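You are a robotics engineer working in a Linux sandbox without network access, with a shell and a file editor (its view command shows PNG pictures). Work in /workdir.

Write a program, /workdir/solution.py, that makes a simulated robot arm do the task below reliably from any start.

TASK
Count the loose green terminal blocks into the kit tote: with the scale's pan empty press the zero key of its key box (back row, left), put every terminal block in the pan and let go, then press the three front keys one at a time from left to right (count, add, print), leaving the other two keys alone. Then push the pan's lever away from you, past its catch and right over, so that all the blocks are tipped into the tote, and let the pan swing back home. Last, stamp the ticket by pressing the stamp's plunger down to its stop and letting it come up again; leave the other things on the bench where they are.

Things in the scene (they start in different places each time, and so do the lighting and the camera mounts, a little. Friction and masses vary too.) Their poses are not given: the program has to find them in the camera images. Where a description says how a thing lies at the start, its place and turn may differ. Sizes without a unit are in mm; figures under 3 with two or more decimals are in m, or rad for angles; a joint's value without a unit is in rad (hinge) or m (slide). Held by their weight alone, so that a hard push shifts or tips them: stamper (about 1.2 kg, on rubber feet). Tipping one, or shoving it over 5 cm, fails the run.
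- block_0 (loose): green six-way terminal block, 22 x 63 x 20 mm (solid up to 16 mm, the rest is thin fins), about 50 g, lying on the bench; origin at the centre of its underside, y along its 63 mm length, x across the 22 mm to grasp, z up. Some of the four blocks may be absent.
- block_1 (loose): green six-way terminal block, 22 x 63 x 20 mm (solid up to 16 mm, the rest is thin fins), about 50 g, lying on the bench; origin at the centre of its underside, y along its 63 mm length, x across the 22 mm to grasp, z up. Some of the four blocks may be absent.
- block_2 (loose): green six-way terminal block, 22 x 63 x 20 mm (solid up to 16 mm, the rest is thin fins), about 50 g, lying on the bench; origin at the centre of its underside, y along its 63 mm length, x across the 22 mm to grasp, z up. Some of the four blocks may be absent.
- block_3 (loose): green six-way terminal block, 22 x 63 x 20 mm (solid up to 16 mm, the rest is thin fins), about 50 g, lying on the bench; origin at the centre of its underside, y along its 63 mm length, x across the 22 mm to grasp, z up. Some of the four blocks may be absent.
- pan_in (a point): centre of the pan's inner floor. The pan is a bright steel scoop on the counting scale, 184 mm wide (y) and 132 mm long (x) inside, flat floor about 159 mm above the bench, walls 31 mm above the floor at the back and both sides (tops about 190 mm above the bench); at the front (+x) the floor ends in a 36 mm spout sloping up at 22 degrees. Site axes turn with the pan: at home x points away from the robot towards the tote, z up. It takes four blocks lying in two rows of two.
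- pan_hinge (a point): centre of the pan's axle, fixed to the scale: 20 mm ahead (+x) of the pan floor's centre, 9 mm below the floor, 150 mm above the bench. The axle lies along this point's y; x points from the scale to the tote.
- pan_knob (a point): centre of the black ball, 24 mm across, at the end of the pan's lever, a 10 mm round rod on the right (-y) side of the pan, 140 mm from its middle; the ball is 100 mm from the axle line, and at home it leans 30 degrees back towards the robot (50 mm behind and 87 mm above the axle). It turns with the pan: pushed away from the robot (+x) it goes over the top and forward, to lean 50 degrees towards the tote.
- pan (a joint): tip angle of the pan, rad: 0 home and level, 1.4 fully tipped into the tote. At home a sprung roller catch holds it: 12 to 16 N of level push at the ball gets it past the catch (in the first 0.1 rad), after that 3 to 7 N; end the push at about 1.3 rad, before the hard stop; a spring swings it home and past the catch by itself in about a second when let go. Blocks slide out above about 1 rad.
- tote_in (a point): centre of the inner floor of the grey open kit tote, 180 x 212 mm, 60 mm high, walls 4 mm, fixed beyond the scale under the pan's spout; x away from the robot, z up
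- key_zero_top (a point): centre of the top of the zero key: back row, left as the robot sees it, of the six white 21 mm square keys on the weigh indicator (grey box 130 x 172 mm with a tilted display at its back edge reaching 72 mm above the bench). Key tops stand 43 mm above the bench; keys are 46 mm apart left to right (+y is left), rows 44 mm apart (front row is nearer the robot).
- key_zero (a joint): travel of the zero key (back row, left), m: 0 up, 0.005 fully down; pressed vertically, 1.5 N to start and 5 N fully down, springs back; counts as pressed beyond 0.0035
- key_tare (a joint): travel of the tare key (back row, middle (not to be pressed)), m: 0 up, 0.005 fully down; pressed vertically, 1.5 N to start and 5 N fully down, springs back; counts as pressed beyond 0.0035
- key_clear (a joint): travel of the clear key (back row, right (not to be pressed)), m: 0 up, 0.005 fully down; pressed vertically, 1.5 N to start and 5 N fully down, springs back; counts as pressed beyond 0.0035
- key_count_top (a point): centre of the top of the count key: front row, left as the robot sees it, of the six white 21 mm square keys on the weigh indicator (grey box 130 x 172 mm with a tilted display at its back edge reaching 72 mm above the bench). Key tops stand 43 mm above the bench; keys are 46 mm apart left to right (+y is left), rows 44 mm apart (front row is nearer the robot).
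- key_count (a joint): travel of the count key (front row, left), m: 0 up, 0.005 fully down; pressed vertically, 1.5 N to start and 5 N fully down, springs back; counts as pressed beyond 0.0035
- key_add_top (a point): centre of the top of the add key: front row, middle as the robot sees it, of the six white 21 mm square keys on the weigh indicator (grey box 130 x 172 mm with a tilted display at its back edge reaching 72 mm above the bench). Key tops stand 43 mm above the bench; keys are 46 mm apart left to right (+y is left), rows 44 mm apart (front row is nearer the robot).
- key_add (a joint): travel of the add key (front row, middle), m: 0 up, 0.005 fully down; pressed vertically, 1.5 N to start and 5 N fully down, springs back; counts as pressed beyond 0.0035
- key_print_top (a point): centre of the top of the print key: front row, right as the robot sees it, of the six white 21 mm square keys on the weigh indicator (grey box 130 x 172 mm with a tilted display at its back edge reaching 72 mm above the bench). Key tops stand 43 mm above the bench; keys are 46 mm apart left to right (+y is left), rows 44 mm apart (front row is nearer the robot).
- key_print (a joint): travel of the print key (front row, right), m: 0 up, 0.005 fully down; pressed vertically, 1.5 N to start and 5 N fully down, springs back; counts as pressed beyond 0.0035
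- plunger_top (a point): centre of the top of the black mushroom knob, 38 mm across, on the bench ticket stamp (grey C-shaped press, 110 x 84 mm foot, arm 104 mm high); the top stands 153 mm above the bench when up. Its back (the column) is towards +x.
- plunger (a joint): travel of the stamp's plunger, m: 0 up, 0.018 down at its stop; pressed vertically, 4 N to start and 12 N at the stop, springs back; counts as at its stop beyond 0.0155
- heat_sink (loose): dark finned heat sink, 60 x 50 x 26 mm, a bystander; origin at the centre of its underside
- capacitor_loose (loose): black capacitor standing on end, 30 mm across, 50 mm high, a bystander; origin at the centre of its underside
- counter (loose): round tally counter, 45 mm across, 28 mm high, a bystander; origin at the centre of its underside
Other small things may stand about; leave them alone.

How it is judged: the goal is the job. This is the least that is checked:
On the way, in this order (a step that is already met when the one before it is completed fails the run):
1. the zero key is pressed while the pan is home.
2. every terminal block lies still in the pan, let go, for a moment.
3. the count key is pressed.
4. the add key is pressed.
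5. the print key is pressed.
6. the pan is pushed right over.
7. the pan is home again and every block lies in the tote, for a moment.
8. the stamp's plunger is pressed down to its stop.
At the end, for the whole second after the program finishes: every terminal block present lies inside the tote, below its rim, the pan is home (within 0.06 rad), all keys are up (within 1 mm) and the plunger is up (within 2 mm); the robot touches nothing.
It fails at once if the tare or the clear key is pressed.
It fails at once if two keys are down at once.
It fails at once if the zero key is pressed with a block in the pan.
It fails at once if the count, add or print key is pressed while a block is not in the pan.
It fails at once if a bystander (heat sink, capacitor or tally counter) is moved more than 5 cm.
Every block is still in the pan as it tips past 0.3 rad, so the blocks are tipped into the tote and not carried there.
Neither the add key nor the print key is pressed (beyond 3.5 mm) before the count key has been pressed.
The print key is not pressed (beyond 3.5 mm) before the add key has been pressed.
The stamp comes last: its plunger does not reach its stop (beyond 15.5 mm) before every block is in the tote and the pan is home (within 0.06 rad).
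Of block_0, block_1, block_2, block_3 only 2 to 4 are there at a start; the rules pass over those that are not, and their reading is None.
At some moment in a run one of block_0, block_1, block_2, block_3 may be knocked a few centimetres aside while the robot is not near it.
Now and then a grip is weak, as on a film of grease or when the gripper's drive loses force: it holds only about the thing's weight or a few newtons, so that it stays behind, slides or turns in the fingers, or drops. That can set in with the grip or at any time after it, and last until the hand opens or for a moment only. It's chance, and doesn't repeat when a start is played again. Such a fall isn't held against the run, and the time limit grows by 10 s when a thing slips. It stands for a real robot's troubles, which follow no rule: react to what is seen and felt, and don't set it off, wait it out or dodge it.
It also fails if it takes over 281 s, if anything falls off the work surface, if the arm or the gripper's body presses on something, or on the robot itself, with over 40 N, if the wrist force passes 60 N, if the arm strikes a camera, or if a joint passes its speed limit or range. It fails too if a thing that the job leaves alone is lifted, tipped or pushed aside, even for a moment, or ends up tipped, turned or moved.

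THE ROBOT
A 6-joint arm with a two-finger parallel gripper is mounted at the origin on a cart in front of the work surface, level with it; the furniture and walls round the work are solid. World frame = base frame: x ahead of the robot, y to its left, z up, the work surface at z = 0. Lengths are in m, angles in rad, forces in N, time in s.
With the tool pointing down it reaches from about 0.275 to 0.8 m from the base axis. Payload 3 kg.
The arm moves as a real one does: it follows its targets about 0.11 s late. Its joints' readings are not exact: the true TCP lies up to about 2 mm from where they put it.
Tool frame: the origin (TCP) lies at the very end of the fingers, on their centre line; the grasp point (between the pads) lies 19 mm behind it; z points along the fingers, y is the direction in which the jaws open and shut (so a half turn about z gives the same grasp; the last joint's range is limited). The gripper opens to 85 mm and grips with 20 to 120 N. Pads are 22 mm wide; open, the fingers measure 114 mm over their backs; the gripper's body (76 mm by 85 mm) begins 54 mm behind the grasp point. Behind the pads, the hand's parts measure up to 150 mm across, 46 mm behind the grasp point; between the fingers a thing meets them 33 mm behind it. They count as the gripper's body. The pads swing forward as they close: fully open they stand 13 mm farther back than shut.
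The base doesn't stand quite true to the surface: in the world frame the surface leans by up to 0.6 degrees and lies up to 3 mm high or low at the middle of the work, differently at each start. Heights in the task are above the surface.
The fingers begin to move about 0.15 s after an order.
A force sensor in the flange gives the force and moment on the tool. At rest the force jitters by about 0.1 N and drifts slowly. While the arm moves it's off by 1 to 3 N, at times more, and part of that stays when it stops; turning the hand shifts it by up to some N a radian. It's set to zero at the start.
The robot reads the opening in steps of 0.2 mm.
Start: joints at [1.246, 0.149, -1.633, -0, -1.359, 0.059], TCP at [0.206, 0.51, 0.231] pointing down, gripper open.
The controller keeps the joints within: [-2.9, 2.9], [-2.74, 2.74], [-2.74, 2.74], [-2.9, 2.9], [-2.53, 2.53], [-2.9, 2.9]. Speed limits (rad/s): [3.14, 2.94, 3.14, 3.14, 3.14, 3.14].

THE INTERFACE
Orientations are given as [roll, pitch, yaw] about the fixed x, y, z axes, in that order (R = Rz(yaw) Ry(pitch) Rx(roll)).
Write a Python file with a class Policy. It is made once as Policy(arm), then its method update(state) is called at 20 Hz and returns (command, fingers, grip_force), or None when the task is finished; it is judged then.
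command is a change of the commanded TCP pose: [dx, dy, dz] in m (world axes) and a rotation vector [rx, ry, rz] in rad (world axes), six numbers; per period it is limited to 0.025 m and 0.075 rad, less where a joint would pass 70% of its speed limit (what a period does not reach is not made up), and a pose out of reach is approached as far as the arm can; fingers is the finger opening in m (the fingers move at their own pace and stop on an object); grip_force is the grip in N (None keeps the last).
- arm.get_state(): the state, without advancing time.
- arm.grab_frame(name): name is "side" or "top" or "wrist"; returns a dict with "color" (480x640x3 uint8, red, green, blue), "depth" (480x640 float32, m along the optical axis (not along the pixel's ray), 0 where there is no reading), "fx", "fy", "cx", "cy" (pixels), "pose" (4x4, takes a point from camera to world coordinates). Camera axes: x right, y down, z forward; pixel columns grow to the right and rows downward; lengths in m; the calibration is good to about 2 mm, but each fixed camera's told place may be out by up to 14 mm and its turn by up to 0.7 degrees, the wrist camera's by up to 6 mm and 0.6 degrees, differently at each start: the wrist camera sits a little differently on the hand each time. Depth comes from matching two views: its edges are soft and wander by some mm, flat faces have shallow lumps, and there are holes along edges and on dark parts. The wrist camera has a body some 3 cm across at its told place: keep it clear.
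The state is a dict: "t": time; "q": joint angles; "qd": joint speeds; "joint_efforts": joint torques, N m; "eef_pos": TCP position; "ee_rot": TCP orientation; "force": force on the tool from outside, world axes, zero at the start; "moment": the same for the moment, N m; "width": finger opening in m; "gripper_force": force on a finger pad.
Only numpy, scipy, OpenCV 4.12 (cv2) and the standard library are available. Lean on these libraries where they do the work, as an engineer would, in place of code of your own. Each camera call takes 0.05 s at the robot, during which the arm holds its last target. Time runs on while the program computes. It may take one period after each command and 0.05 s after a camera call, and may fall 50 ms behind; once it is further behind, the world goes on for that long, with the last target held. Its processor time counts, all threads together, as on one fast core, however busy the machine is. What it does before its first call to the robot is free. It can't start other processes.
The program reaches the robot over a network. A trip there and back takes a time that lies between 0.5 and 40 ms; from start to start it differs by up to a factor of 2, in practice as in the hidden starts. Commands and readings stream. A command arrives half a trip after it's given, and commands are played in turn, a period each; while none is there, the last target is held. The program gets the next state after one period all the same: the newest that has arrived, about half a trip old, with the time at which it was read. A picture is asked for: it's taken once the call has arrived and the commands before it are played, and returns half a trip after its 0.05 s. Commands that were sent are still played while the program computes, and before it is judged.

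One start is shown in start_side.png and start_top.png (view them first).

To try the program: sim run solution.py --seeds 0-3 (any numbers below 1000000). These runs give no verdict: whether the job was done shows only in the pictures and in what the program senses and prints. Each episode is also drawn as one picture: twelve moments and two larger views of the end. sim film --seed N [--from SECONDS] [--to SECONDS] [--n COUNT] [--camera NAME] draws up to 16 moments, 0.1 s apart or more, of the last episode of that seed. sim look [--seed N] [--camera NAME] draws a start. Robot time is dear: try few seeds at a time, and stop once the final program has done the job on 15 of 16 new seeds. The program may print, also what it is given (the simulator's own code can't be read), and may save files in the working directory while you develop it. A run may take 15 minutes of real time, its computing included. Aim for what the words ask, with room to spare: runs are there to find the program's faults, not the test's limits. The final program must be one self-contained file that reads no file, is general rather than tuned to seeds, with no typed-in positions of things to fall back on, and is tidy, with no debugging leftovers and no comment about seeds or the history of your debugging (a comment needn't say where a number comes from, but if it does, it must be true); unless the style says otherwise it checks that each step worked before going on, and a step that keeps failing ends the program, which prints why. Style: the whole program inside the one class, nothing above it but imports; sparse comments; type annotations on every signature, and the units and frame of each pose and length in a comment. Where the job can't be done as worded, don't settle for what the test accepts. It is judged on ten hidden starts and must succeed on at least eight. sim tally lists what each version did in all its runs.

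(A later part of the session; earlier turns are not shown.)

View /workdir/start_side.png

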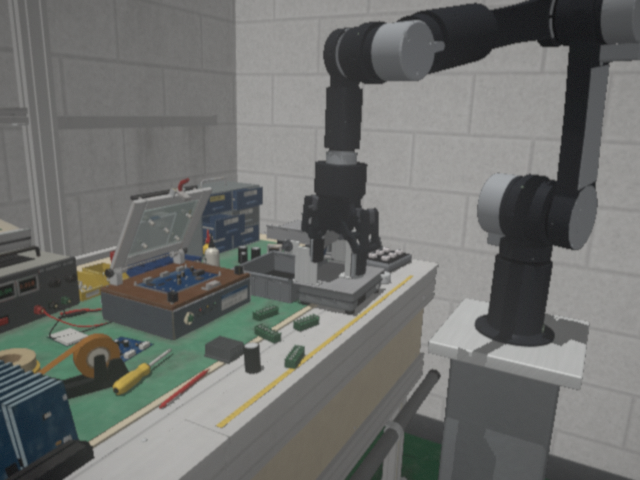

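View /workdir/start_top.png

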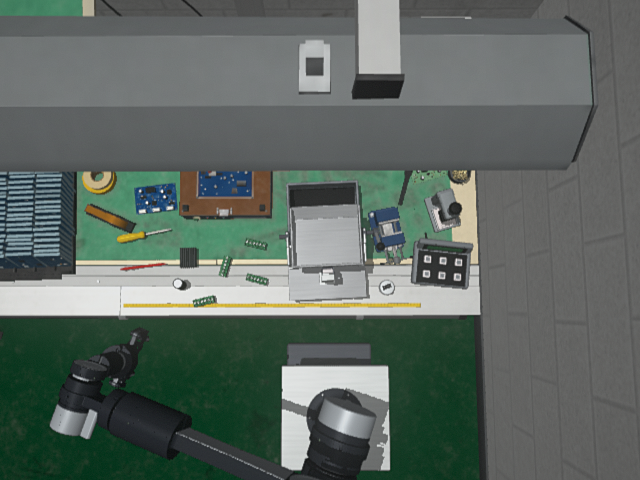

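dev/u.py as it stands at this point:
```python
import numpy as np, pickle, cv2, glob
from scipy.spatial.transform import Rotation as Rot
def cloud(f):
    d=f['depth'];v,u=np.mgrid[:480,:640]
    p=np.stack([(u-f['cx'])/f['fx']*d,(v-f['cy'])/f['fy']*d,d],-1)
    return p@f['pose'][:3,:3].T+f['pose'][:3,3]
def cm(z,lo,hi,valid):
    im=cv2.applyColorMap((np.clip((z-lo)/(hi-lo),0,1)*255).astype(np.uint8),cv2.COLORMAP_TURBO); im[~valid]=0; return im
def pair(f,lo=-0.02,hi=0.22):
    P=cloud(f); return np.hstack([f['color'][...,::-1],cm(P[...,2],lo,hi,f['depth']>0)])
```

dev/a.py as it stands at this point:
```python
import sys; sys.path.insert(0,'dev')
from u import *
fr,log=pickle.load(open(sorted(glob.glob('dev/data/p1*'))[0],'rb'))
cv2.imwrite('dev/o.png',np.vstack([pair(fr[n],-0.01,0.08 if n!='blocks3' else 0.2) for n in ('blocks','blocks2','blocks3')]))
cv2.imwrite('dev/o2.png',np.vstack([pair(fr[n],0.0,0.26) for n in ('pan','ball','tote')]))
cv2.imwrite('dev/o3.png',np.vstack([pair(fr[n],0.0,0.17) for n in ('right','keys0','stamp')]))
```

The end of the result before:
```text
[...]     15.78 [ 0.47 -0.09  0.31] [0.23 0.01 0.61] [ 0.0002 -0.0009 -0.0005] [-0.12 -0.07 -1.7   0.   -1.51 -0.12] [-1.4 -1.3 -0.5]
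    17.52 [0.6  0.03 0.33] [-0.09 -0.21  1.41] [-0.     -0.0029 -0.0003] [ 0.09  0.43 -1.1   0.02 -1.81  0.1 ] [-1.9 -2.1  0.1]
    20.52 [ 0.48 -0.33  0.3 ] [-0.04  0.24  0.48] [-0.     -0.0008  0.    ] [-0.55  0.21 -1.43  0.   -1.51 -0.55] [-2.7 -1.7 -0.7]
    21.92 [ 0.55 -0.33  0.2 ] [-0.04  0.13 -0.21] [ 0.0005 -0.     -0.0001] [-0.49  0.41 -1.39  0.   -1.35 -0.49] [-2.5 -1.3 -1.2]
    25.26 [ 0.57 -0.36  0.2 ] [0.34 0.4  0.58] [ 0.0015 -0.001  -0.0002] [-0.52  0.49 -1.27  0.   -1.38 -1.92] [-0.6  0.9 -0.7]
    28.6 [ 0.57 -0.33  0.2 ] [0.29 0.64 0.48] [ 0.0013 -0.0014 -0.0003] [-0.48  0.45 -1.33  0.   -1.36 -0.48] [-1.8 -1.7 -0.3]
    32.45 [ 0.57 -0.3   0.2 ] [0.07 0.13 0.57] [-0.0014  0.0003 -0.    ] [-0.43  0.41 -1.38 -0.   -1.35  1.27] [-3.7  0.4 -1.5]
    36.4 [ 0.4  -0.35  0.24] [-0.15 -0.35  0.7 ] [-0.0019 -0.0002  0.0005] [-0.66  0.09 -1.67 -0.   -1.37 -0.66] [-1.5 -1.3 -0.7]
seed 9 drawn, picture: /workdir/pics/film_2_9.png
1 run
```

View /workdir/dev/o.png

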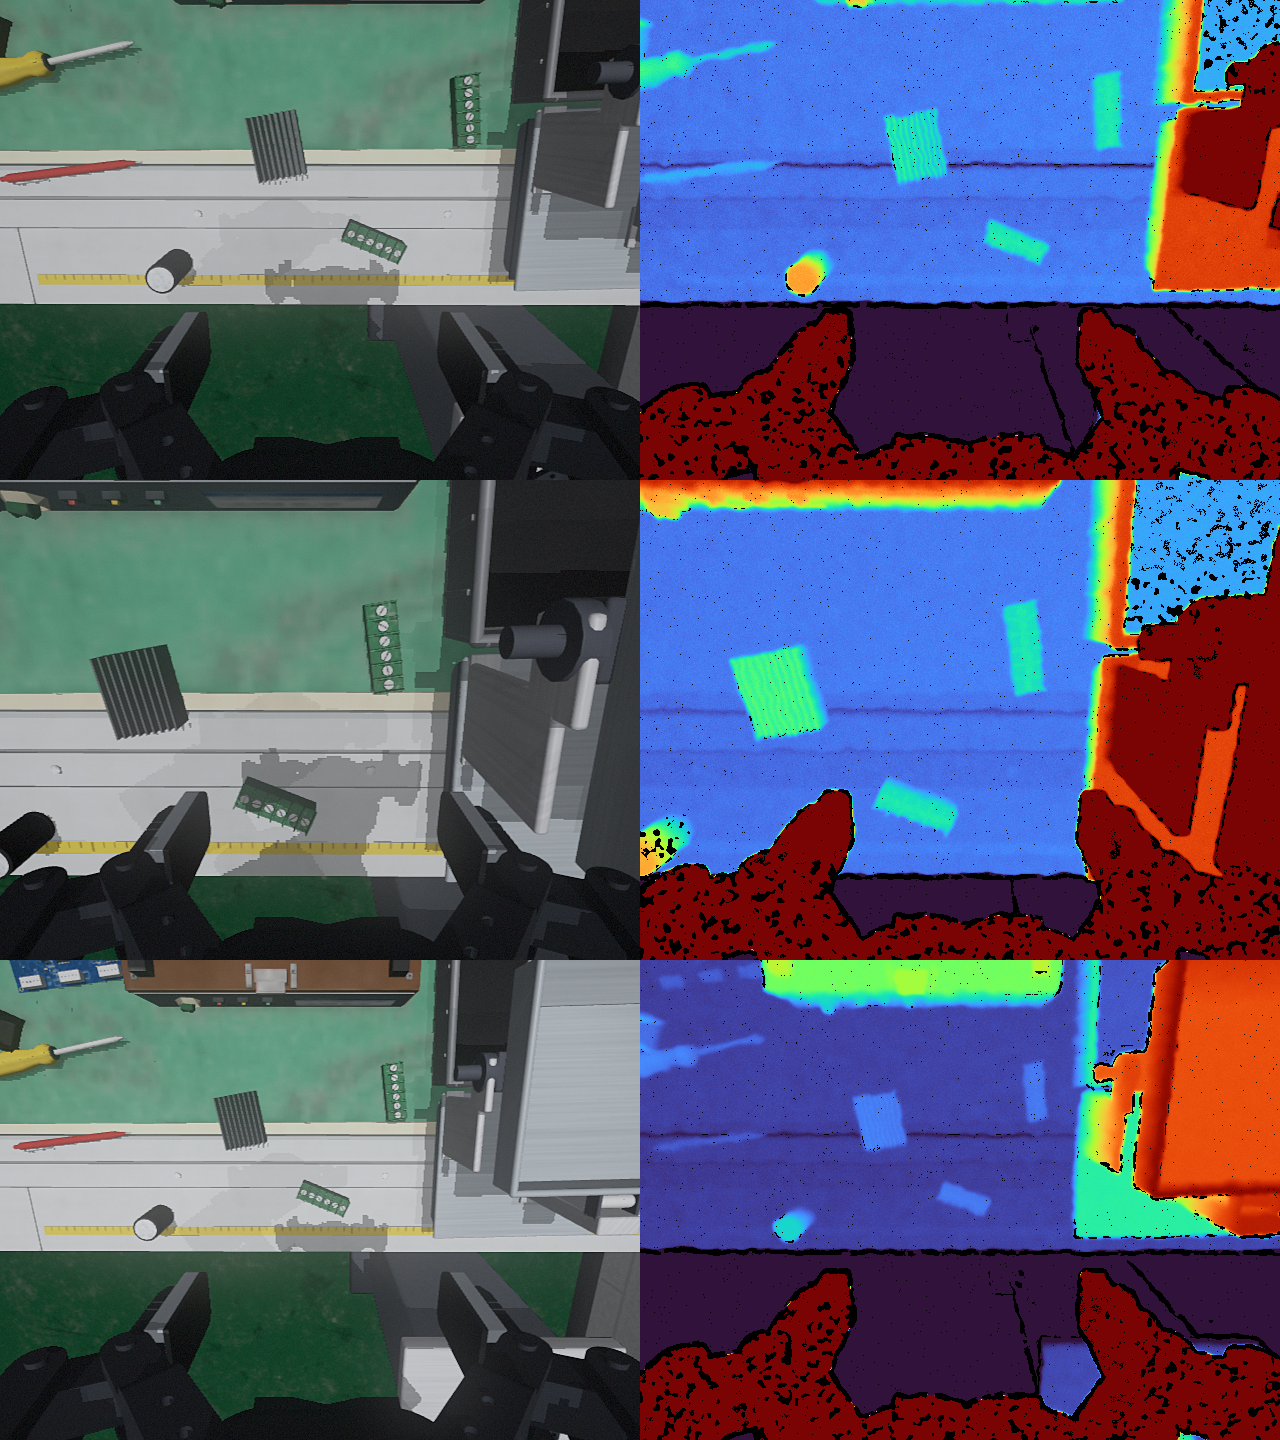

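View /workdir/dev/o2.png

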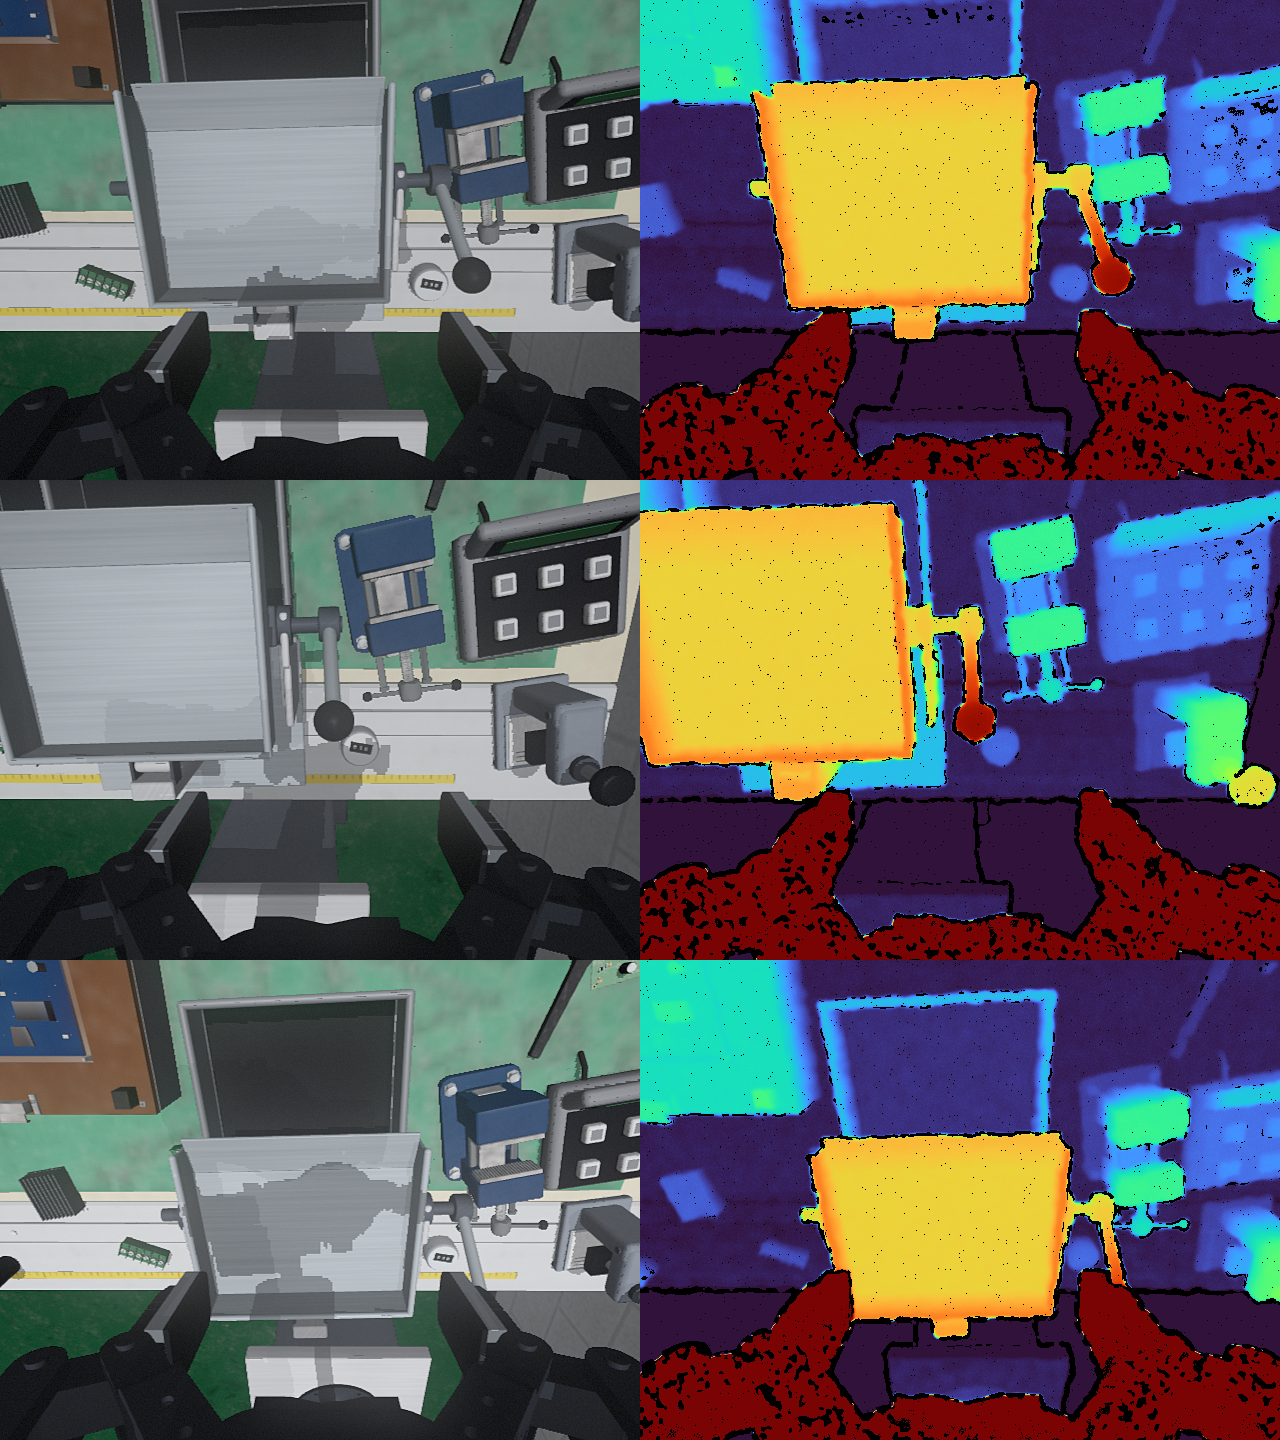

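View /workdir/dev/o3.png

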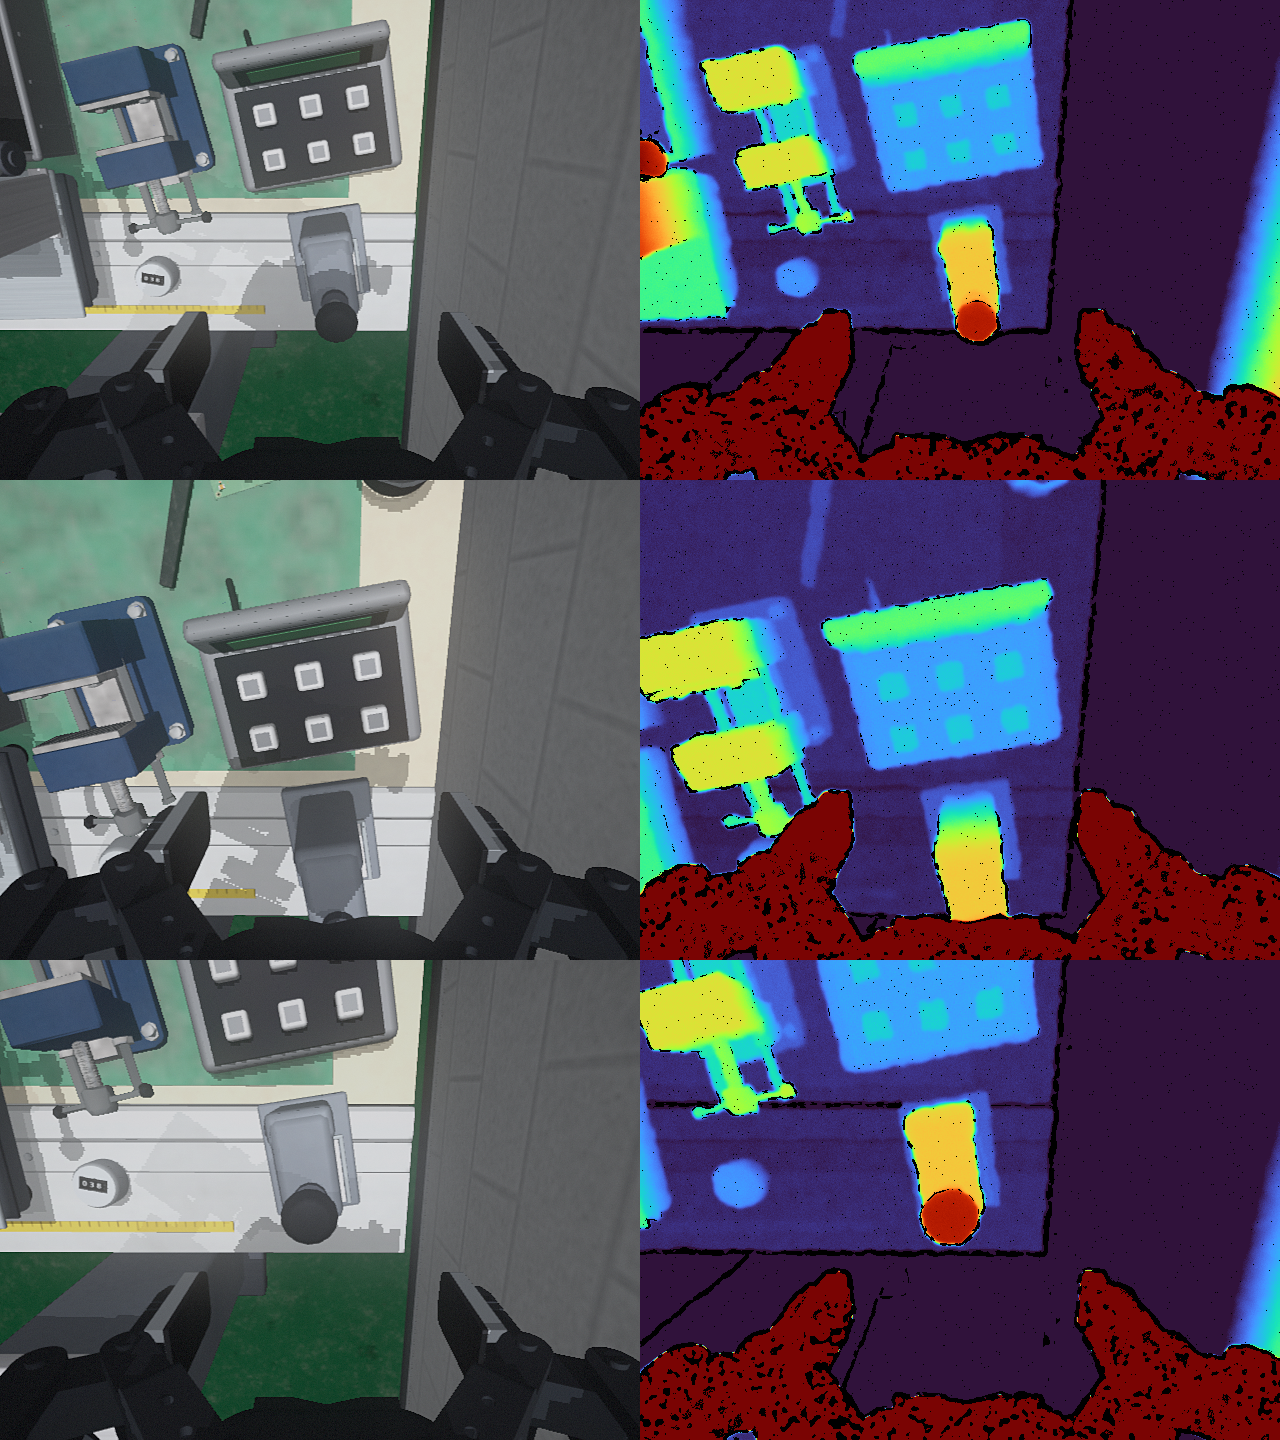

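```bash
cd /workdir; cat > dev/a.py <<'E'
import sys; sys.path.insert(0,'dev')
from u import *
from scipy.optimize import least_squares
fr,log=pickle.load(open(sorted(glob.glob('dev/data/p1*'))[0],'rb'))
def tool(s):
    T=np.eye(4);T[:3,:3]=Rot.from_euler('xyz',s['ee_rot']).as_matrix();T[:3,3]=s['eef_pos'];return T
rows=[]
for n in ('w85','w40','w22','w0'):
    f=fr[n];P=cloud(f)[(f['depth']>0)&(f['depth']<0.2)];T=tool(f['state']);Q=(P-T[:3,3])@T[:3,:3]
    im=np.full((400,1200,3),255,np.uint8)
    for k in range(-100,101,10):
        cv2.line(im,(400+k*4,0),(400+k*4,400),(220,220,220) if k%50 else (150,150,150)); cv2.line(im,(0,360+k*4),(1200,360+k*4),(220,220,220) if k%50 else (150,150,150))
    for k in range(-40,41,10): cv2.line(im,(1000+k*4,0),(1000+k*4,400),(220,220,220) if k else (150,150,150))
    v=(360+Q[:,2]*4000).astype(int);ok=(v>=0)&(v<400)
    col=cm(Q[:,0:1],-0.02,0.04,np.ones((len(Q),1),bool))[:,0]
    im[v[ok],np.clip(400+Q[ok,1]*4000,0,799).astype(int)]=col[ok]
    im[v[ok],np.clip(1000+Q[ok,0]*4000,800,1199).astype(int)]=col[ok]
    rows.append(np.hstack([im,cv2.resize(f['color'][...,::-1],(533,400))]))
    print(n,np.round(np.linalg.inv(T)@f['pose'],4)[:3,3])
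cv2.imwrite('dev/o.png',np.vstack(rows))
# kinematics
q=np.array([l[0]['q'] for l in log[::5]]);Ts=np.array([tool(l[0]) for l in log[::5]])
def fk(q,x):
    d1,a1,a2,d4,a3,off,d6,o5=x
    R=Rot.from_rotvec([0,0,q[0]]);p=R.apply([a1,0,d1])
    R=R*Rot.from_rotvec([0,q[1],0]);p=p+R.apply([0,off,a2])
    R=R*Rot.from_rotvec([0,-q[2],0]);p=p+R.apply([a3,0,d4])
    R=R*Rot.from_rotvec([0,0,q[3]])*Rot.from_rotvec([0,-q[4],0]);p=p+R.apply([o5,0,d6])
    return p,R*Rot.from_rotvec([0,0,q[5]+np.pi])
r=least_squares(lambda x:np.concatenate([fk(a,x)[0]-T[:3,3] for a,T in zip(q,Ts)]),[.25,0,.4,.4,0,0,.4,0])
print(r.x.round(4),np.abs(r.fun).max(), max((fk(a,r.x)[1].inv()*Rot.from_matrix(T[:3,:3])).magnitude() for a,T in zip(q,Ts)))
# scale geometry
P=np.vstack([cloud(fr[n])[fr[n]['depth']>0.2][::2] for n in ('pan','ball','blocks','blocks2','blocks3','tote')])
P=P[(P[:,2]>-0.01)&(abs(P[:,1]-0.04)<0.2)&(P[:,0]>0.3)&(P[:,0]<0.78)]
P=P[np.argsort(P[:,2])]
im=np.zeros((1000,1700,3),np.uint8);col=cm(P[:,2:3],0,0.26,np.ones((len(P),1),bool))[:,0]
im[((0.78-P[:,0])*2000).astype(int),((0.24-P[:,1])*2000).astype(int)]=col
im[np.clip(((0.78-P[:,0])*2000).astype(int),0,999),np.clip(850+(P[:,2]*2000).astype(int),0,1699)]=col
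cv2.imwrite('dev/o2.png',im)
E
python3 dev/a.py
```

View /workdir/dev/o.png

View /workdir/dev/o2.png

View /workdir/pics/film_2_9.png

```text
w85 [ 0.0739  0.0003 -0.1438]
w40 [ 0.0739  0.0003 -0.1438]
w22 [ 0.0739  0.0003 -0.1438]
w0 [ 0.0739  0.0003 -0.1438]
[ 2.825e-01 -3.500e-03  3.769e-01  5.048e-01 -1.000e-04 -3.240e-02
  3.181e-01 -3.100e-03] 0.0011298744355358603 2.458404559026728e-10
```

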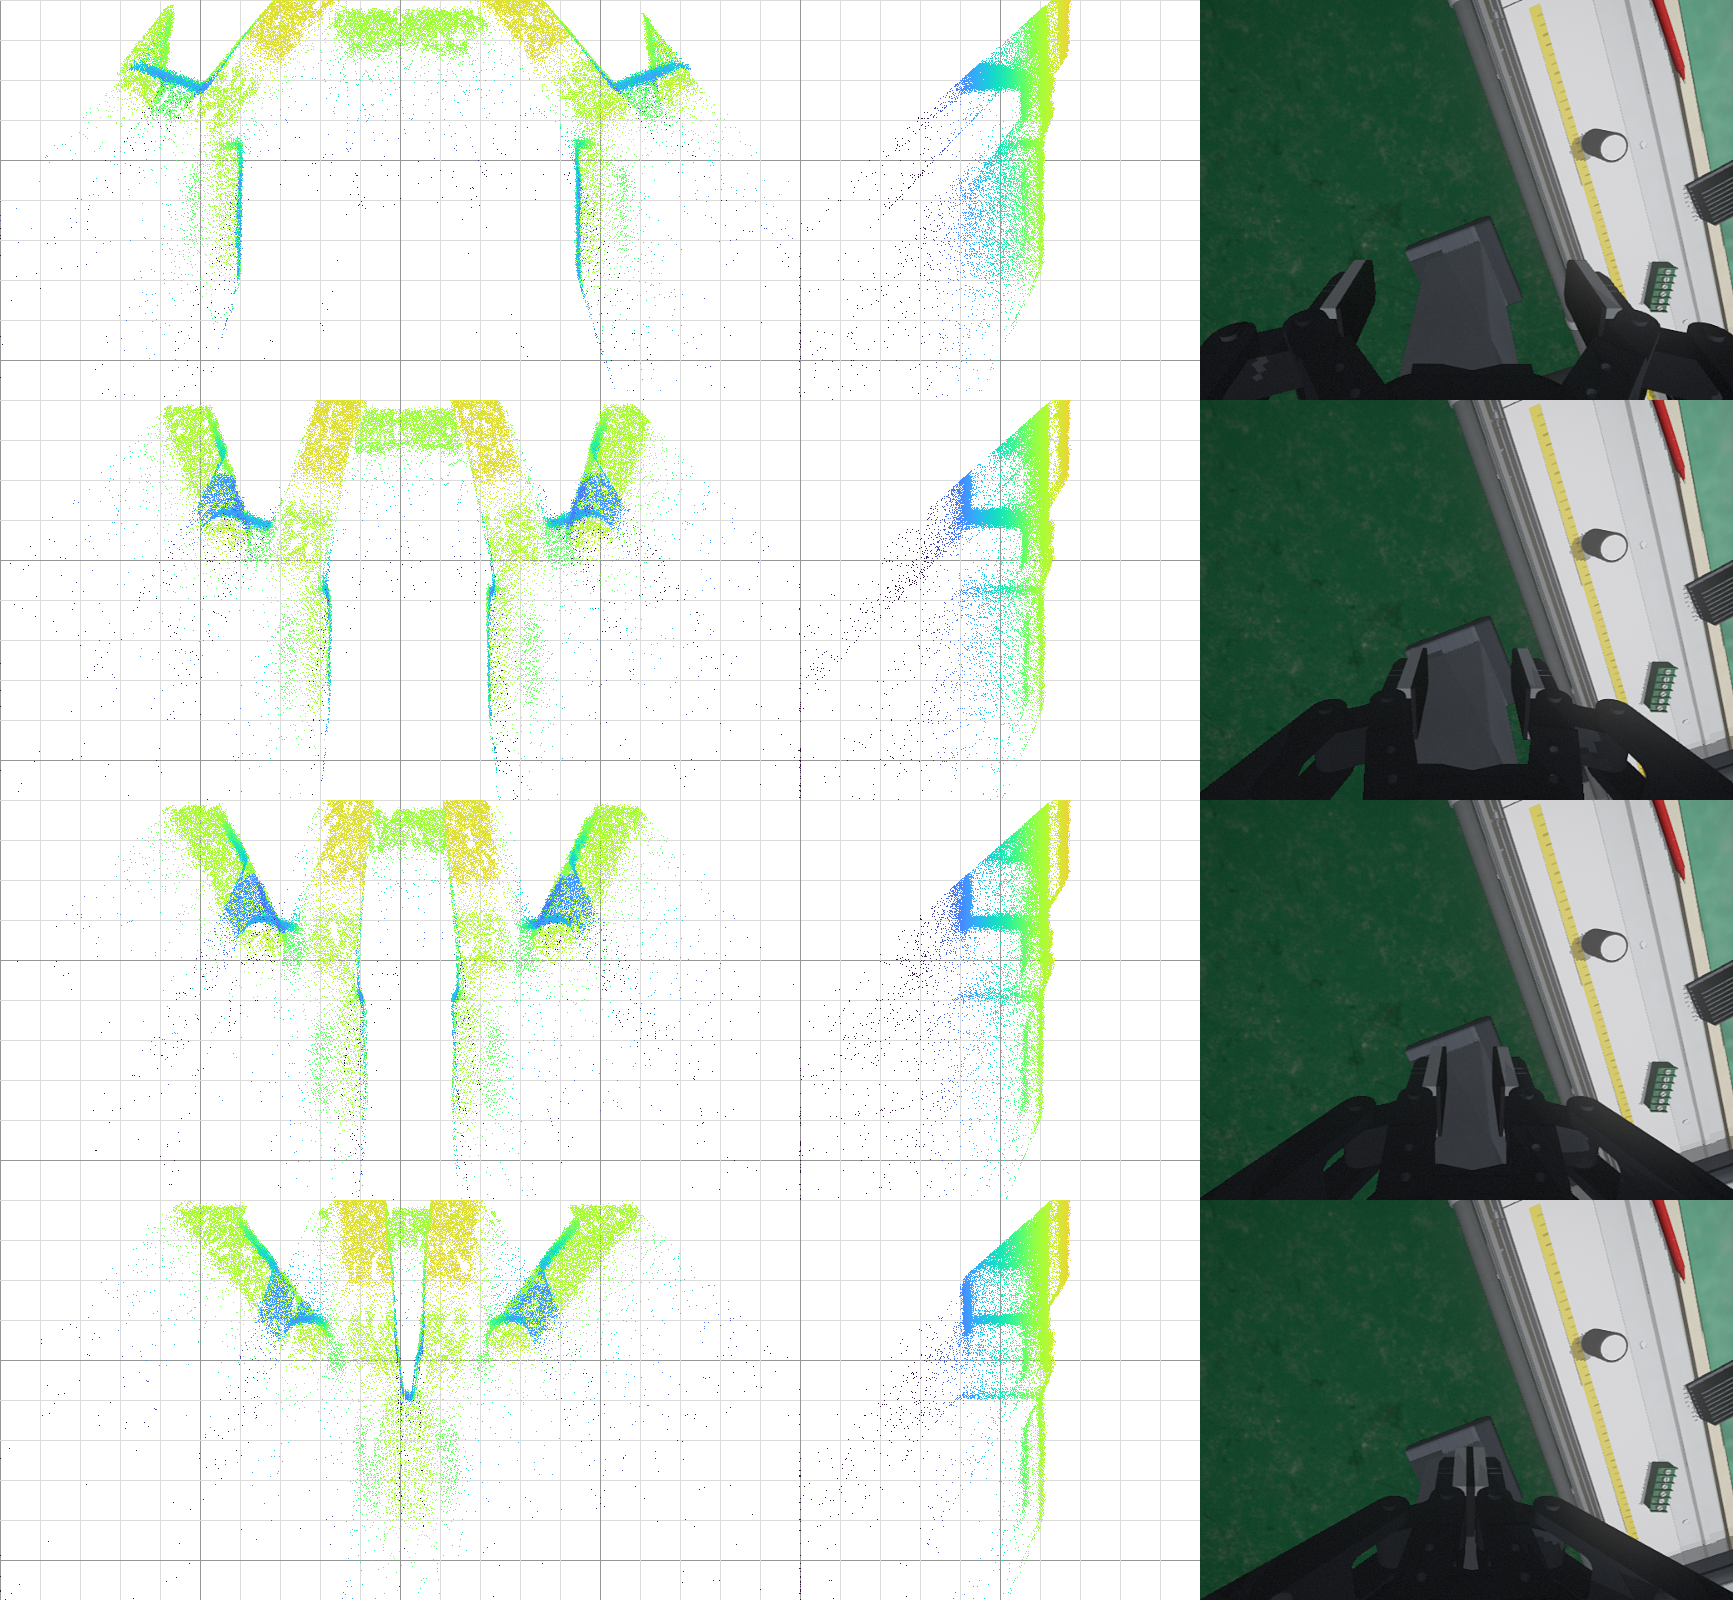

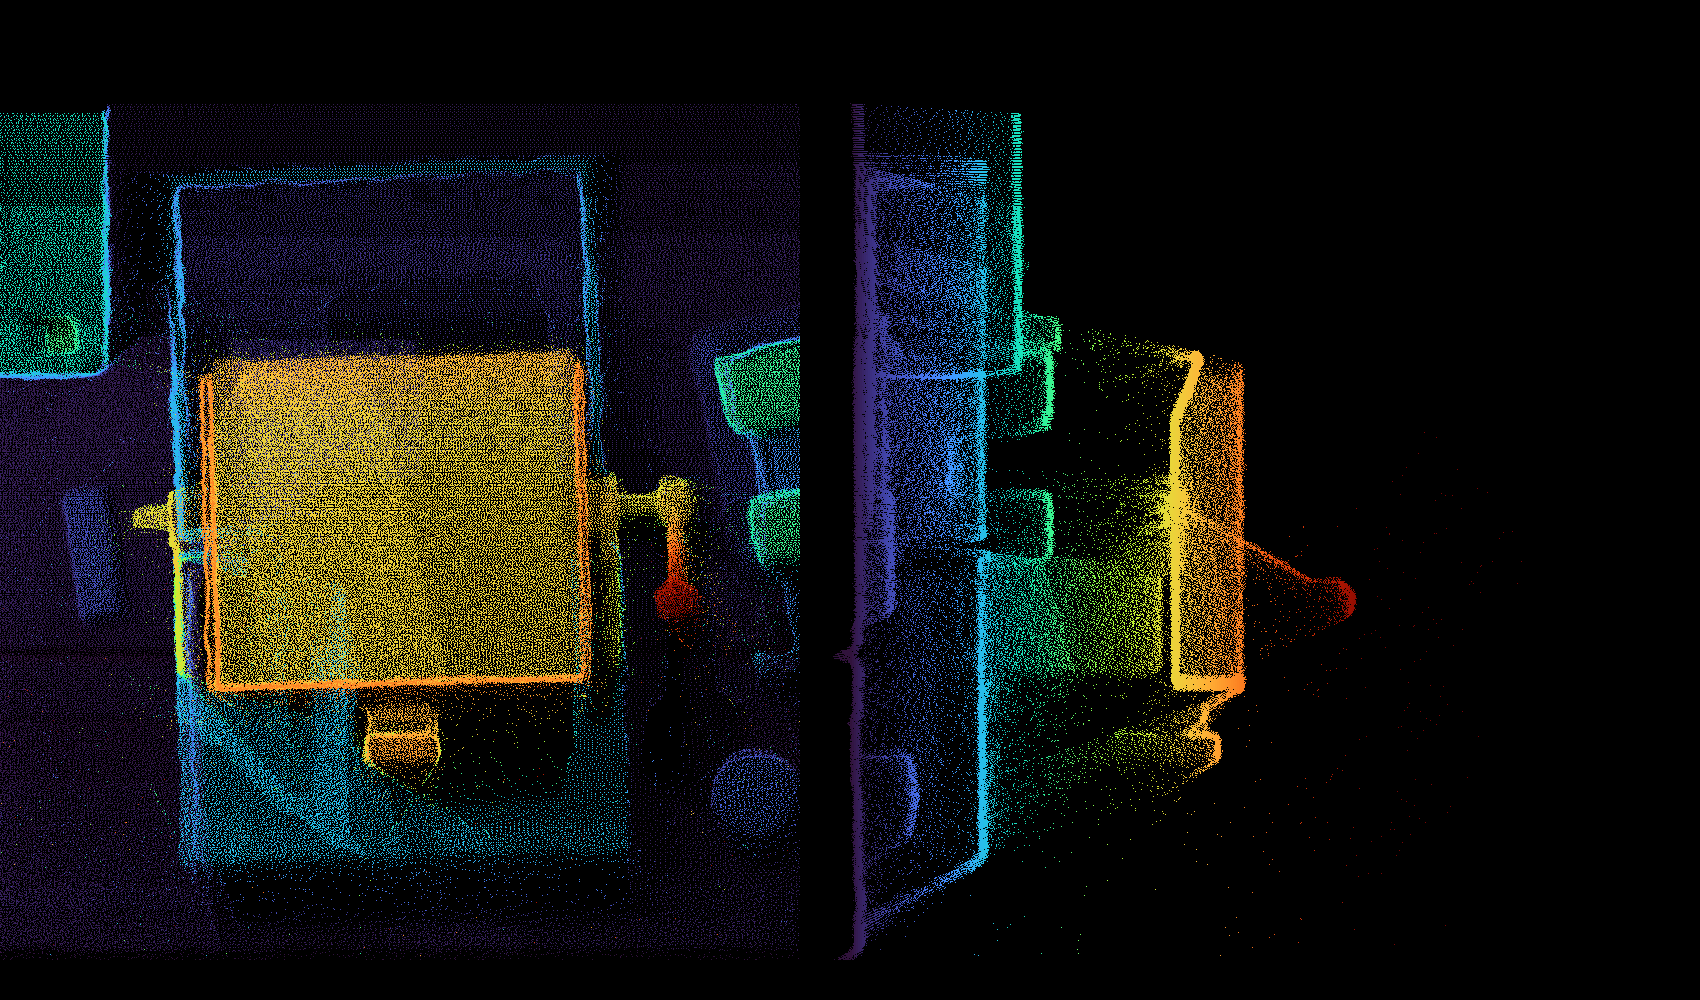

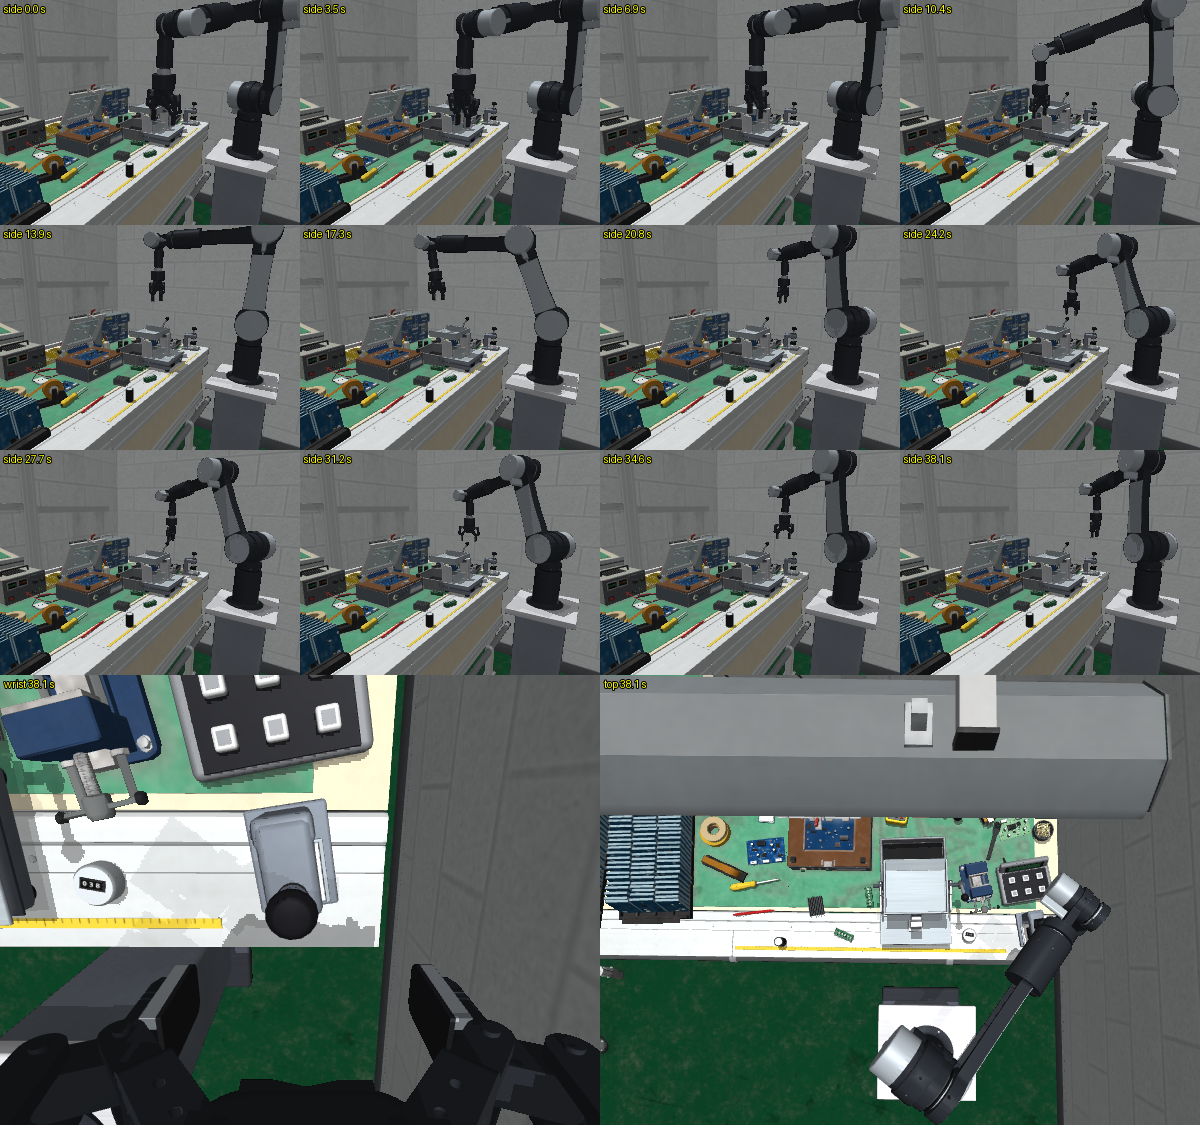

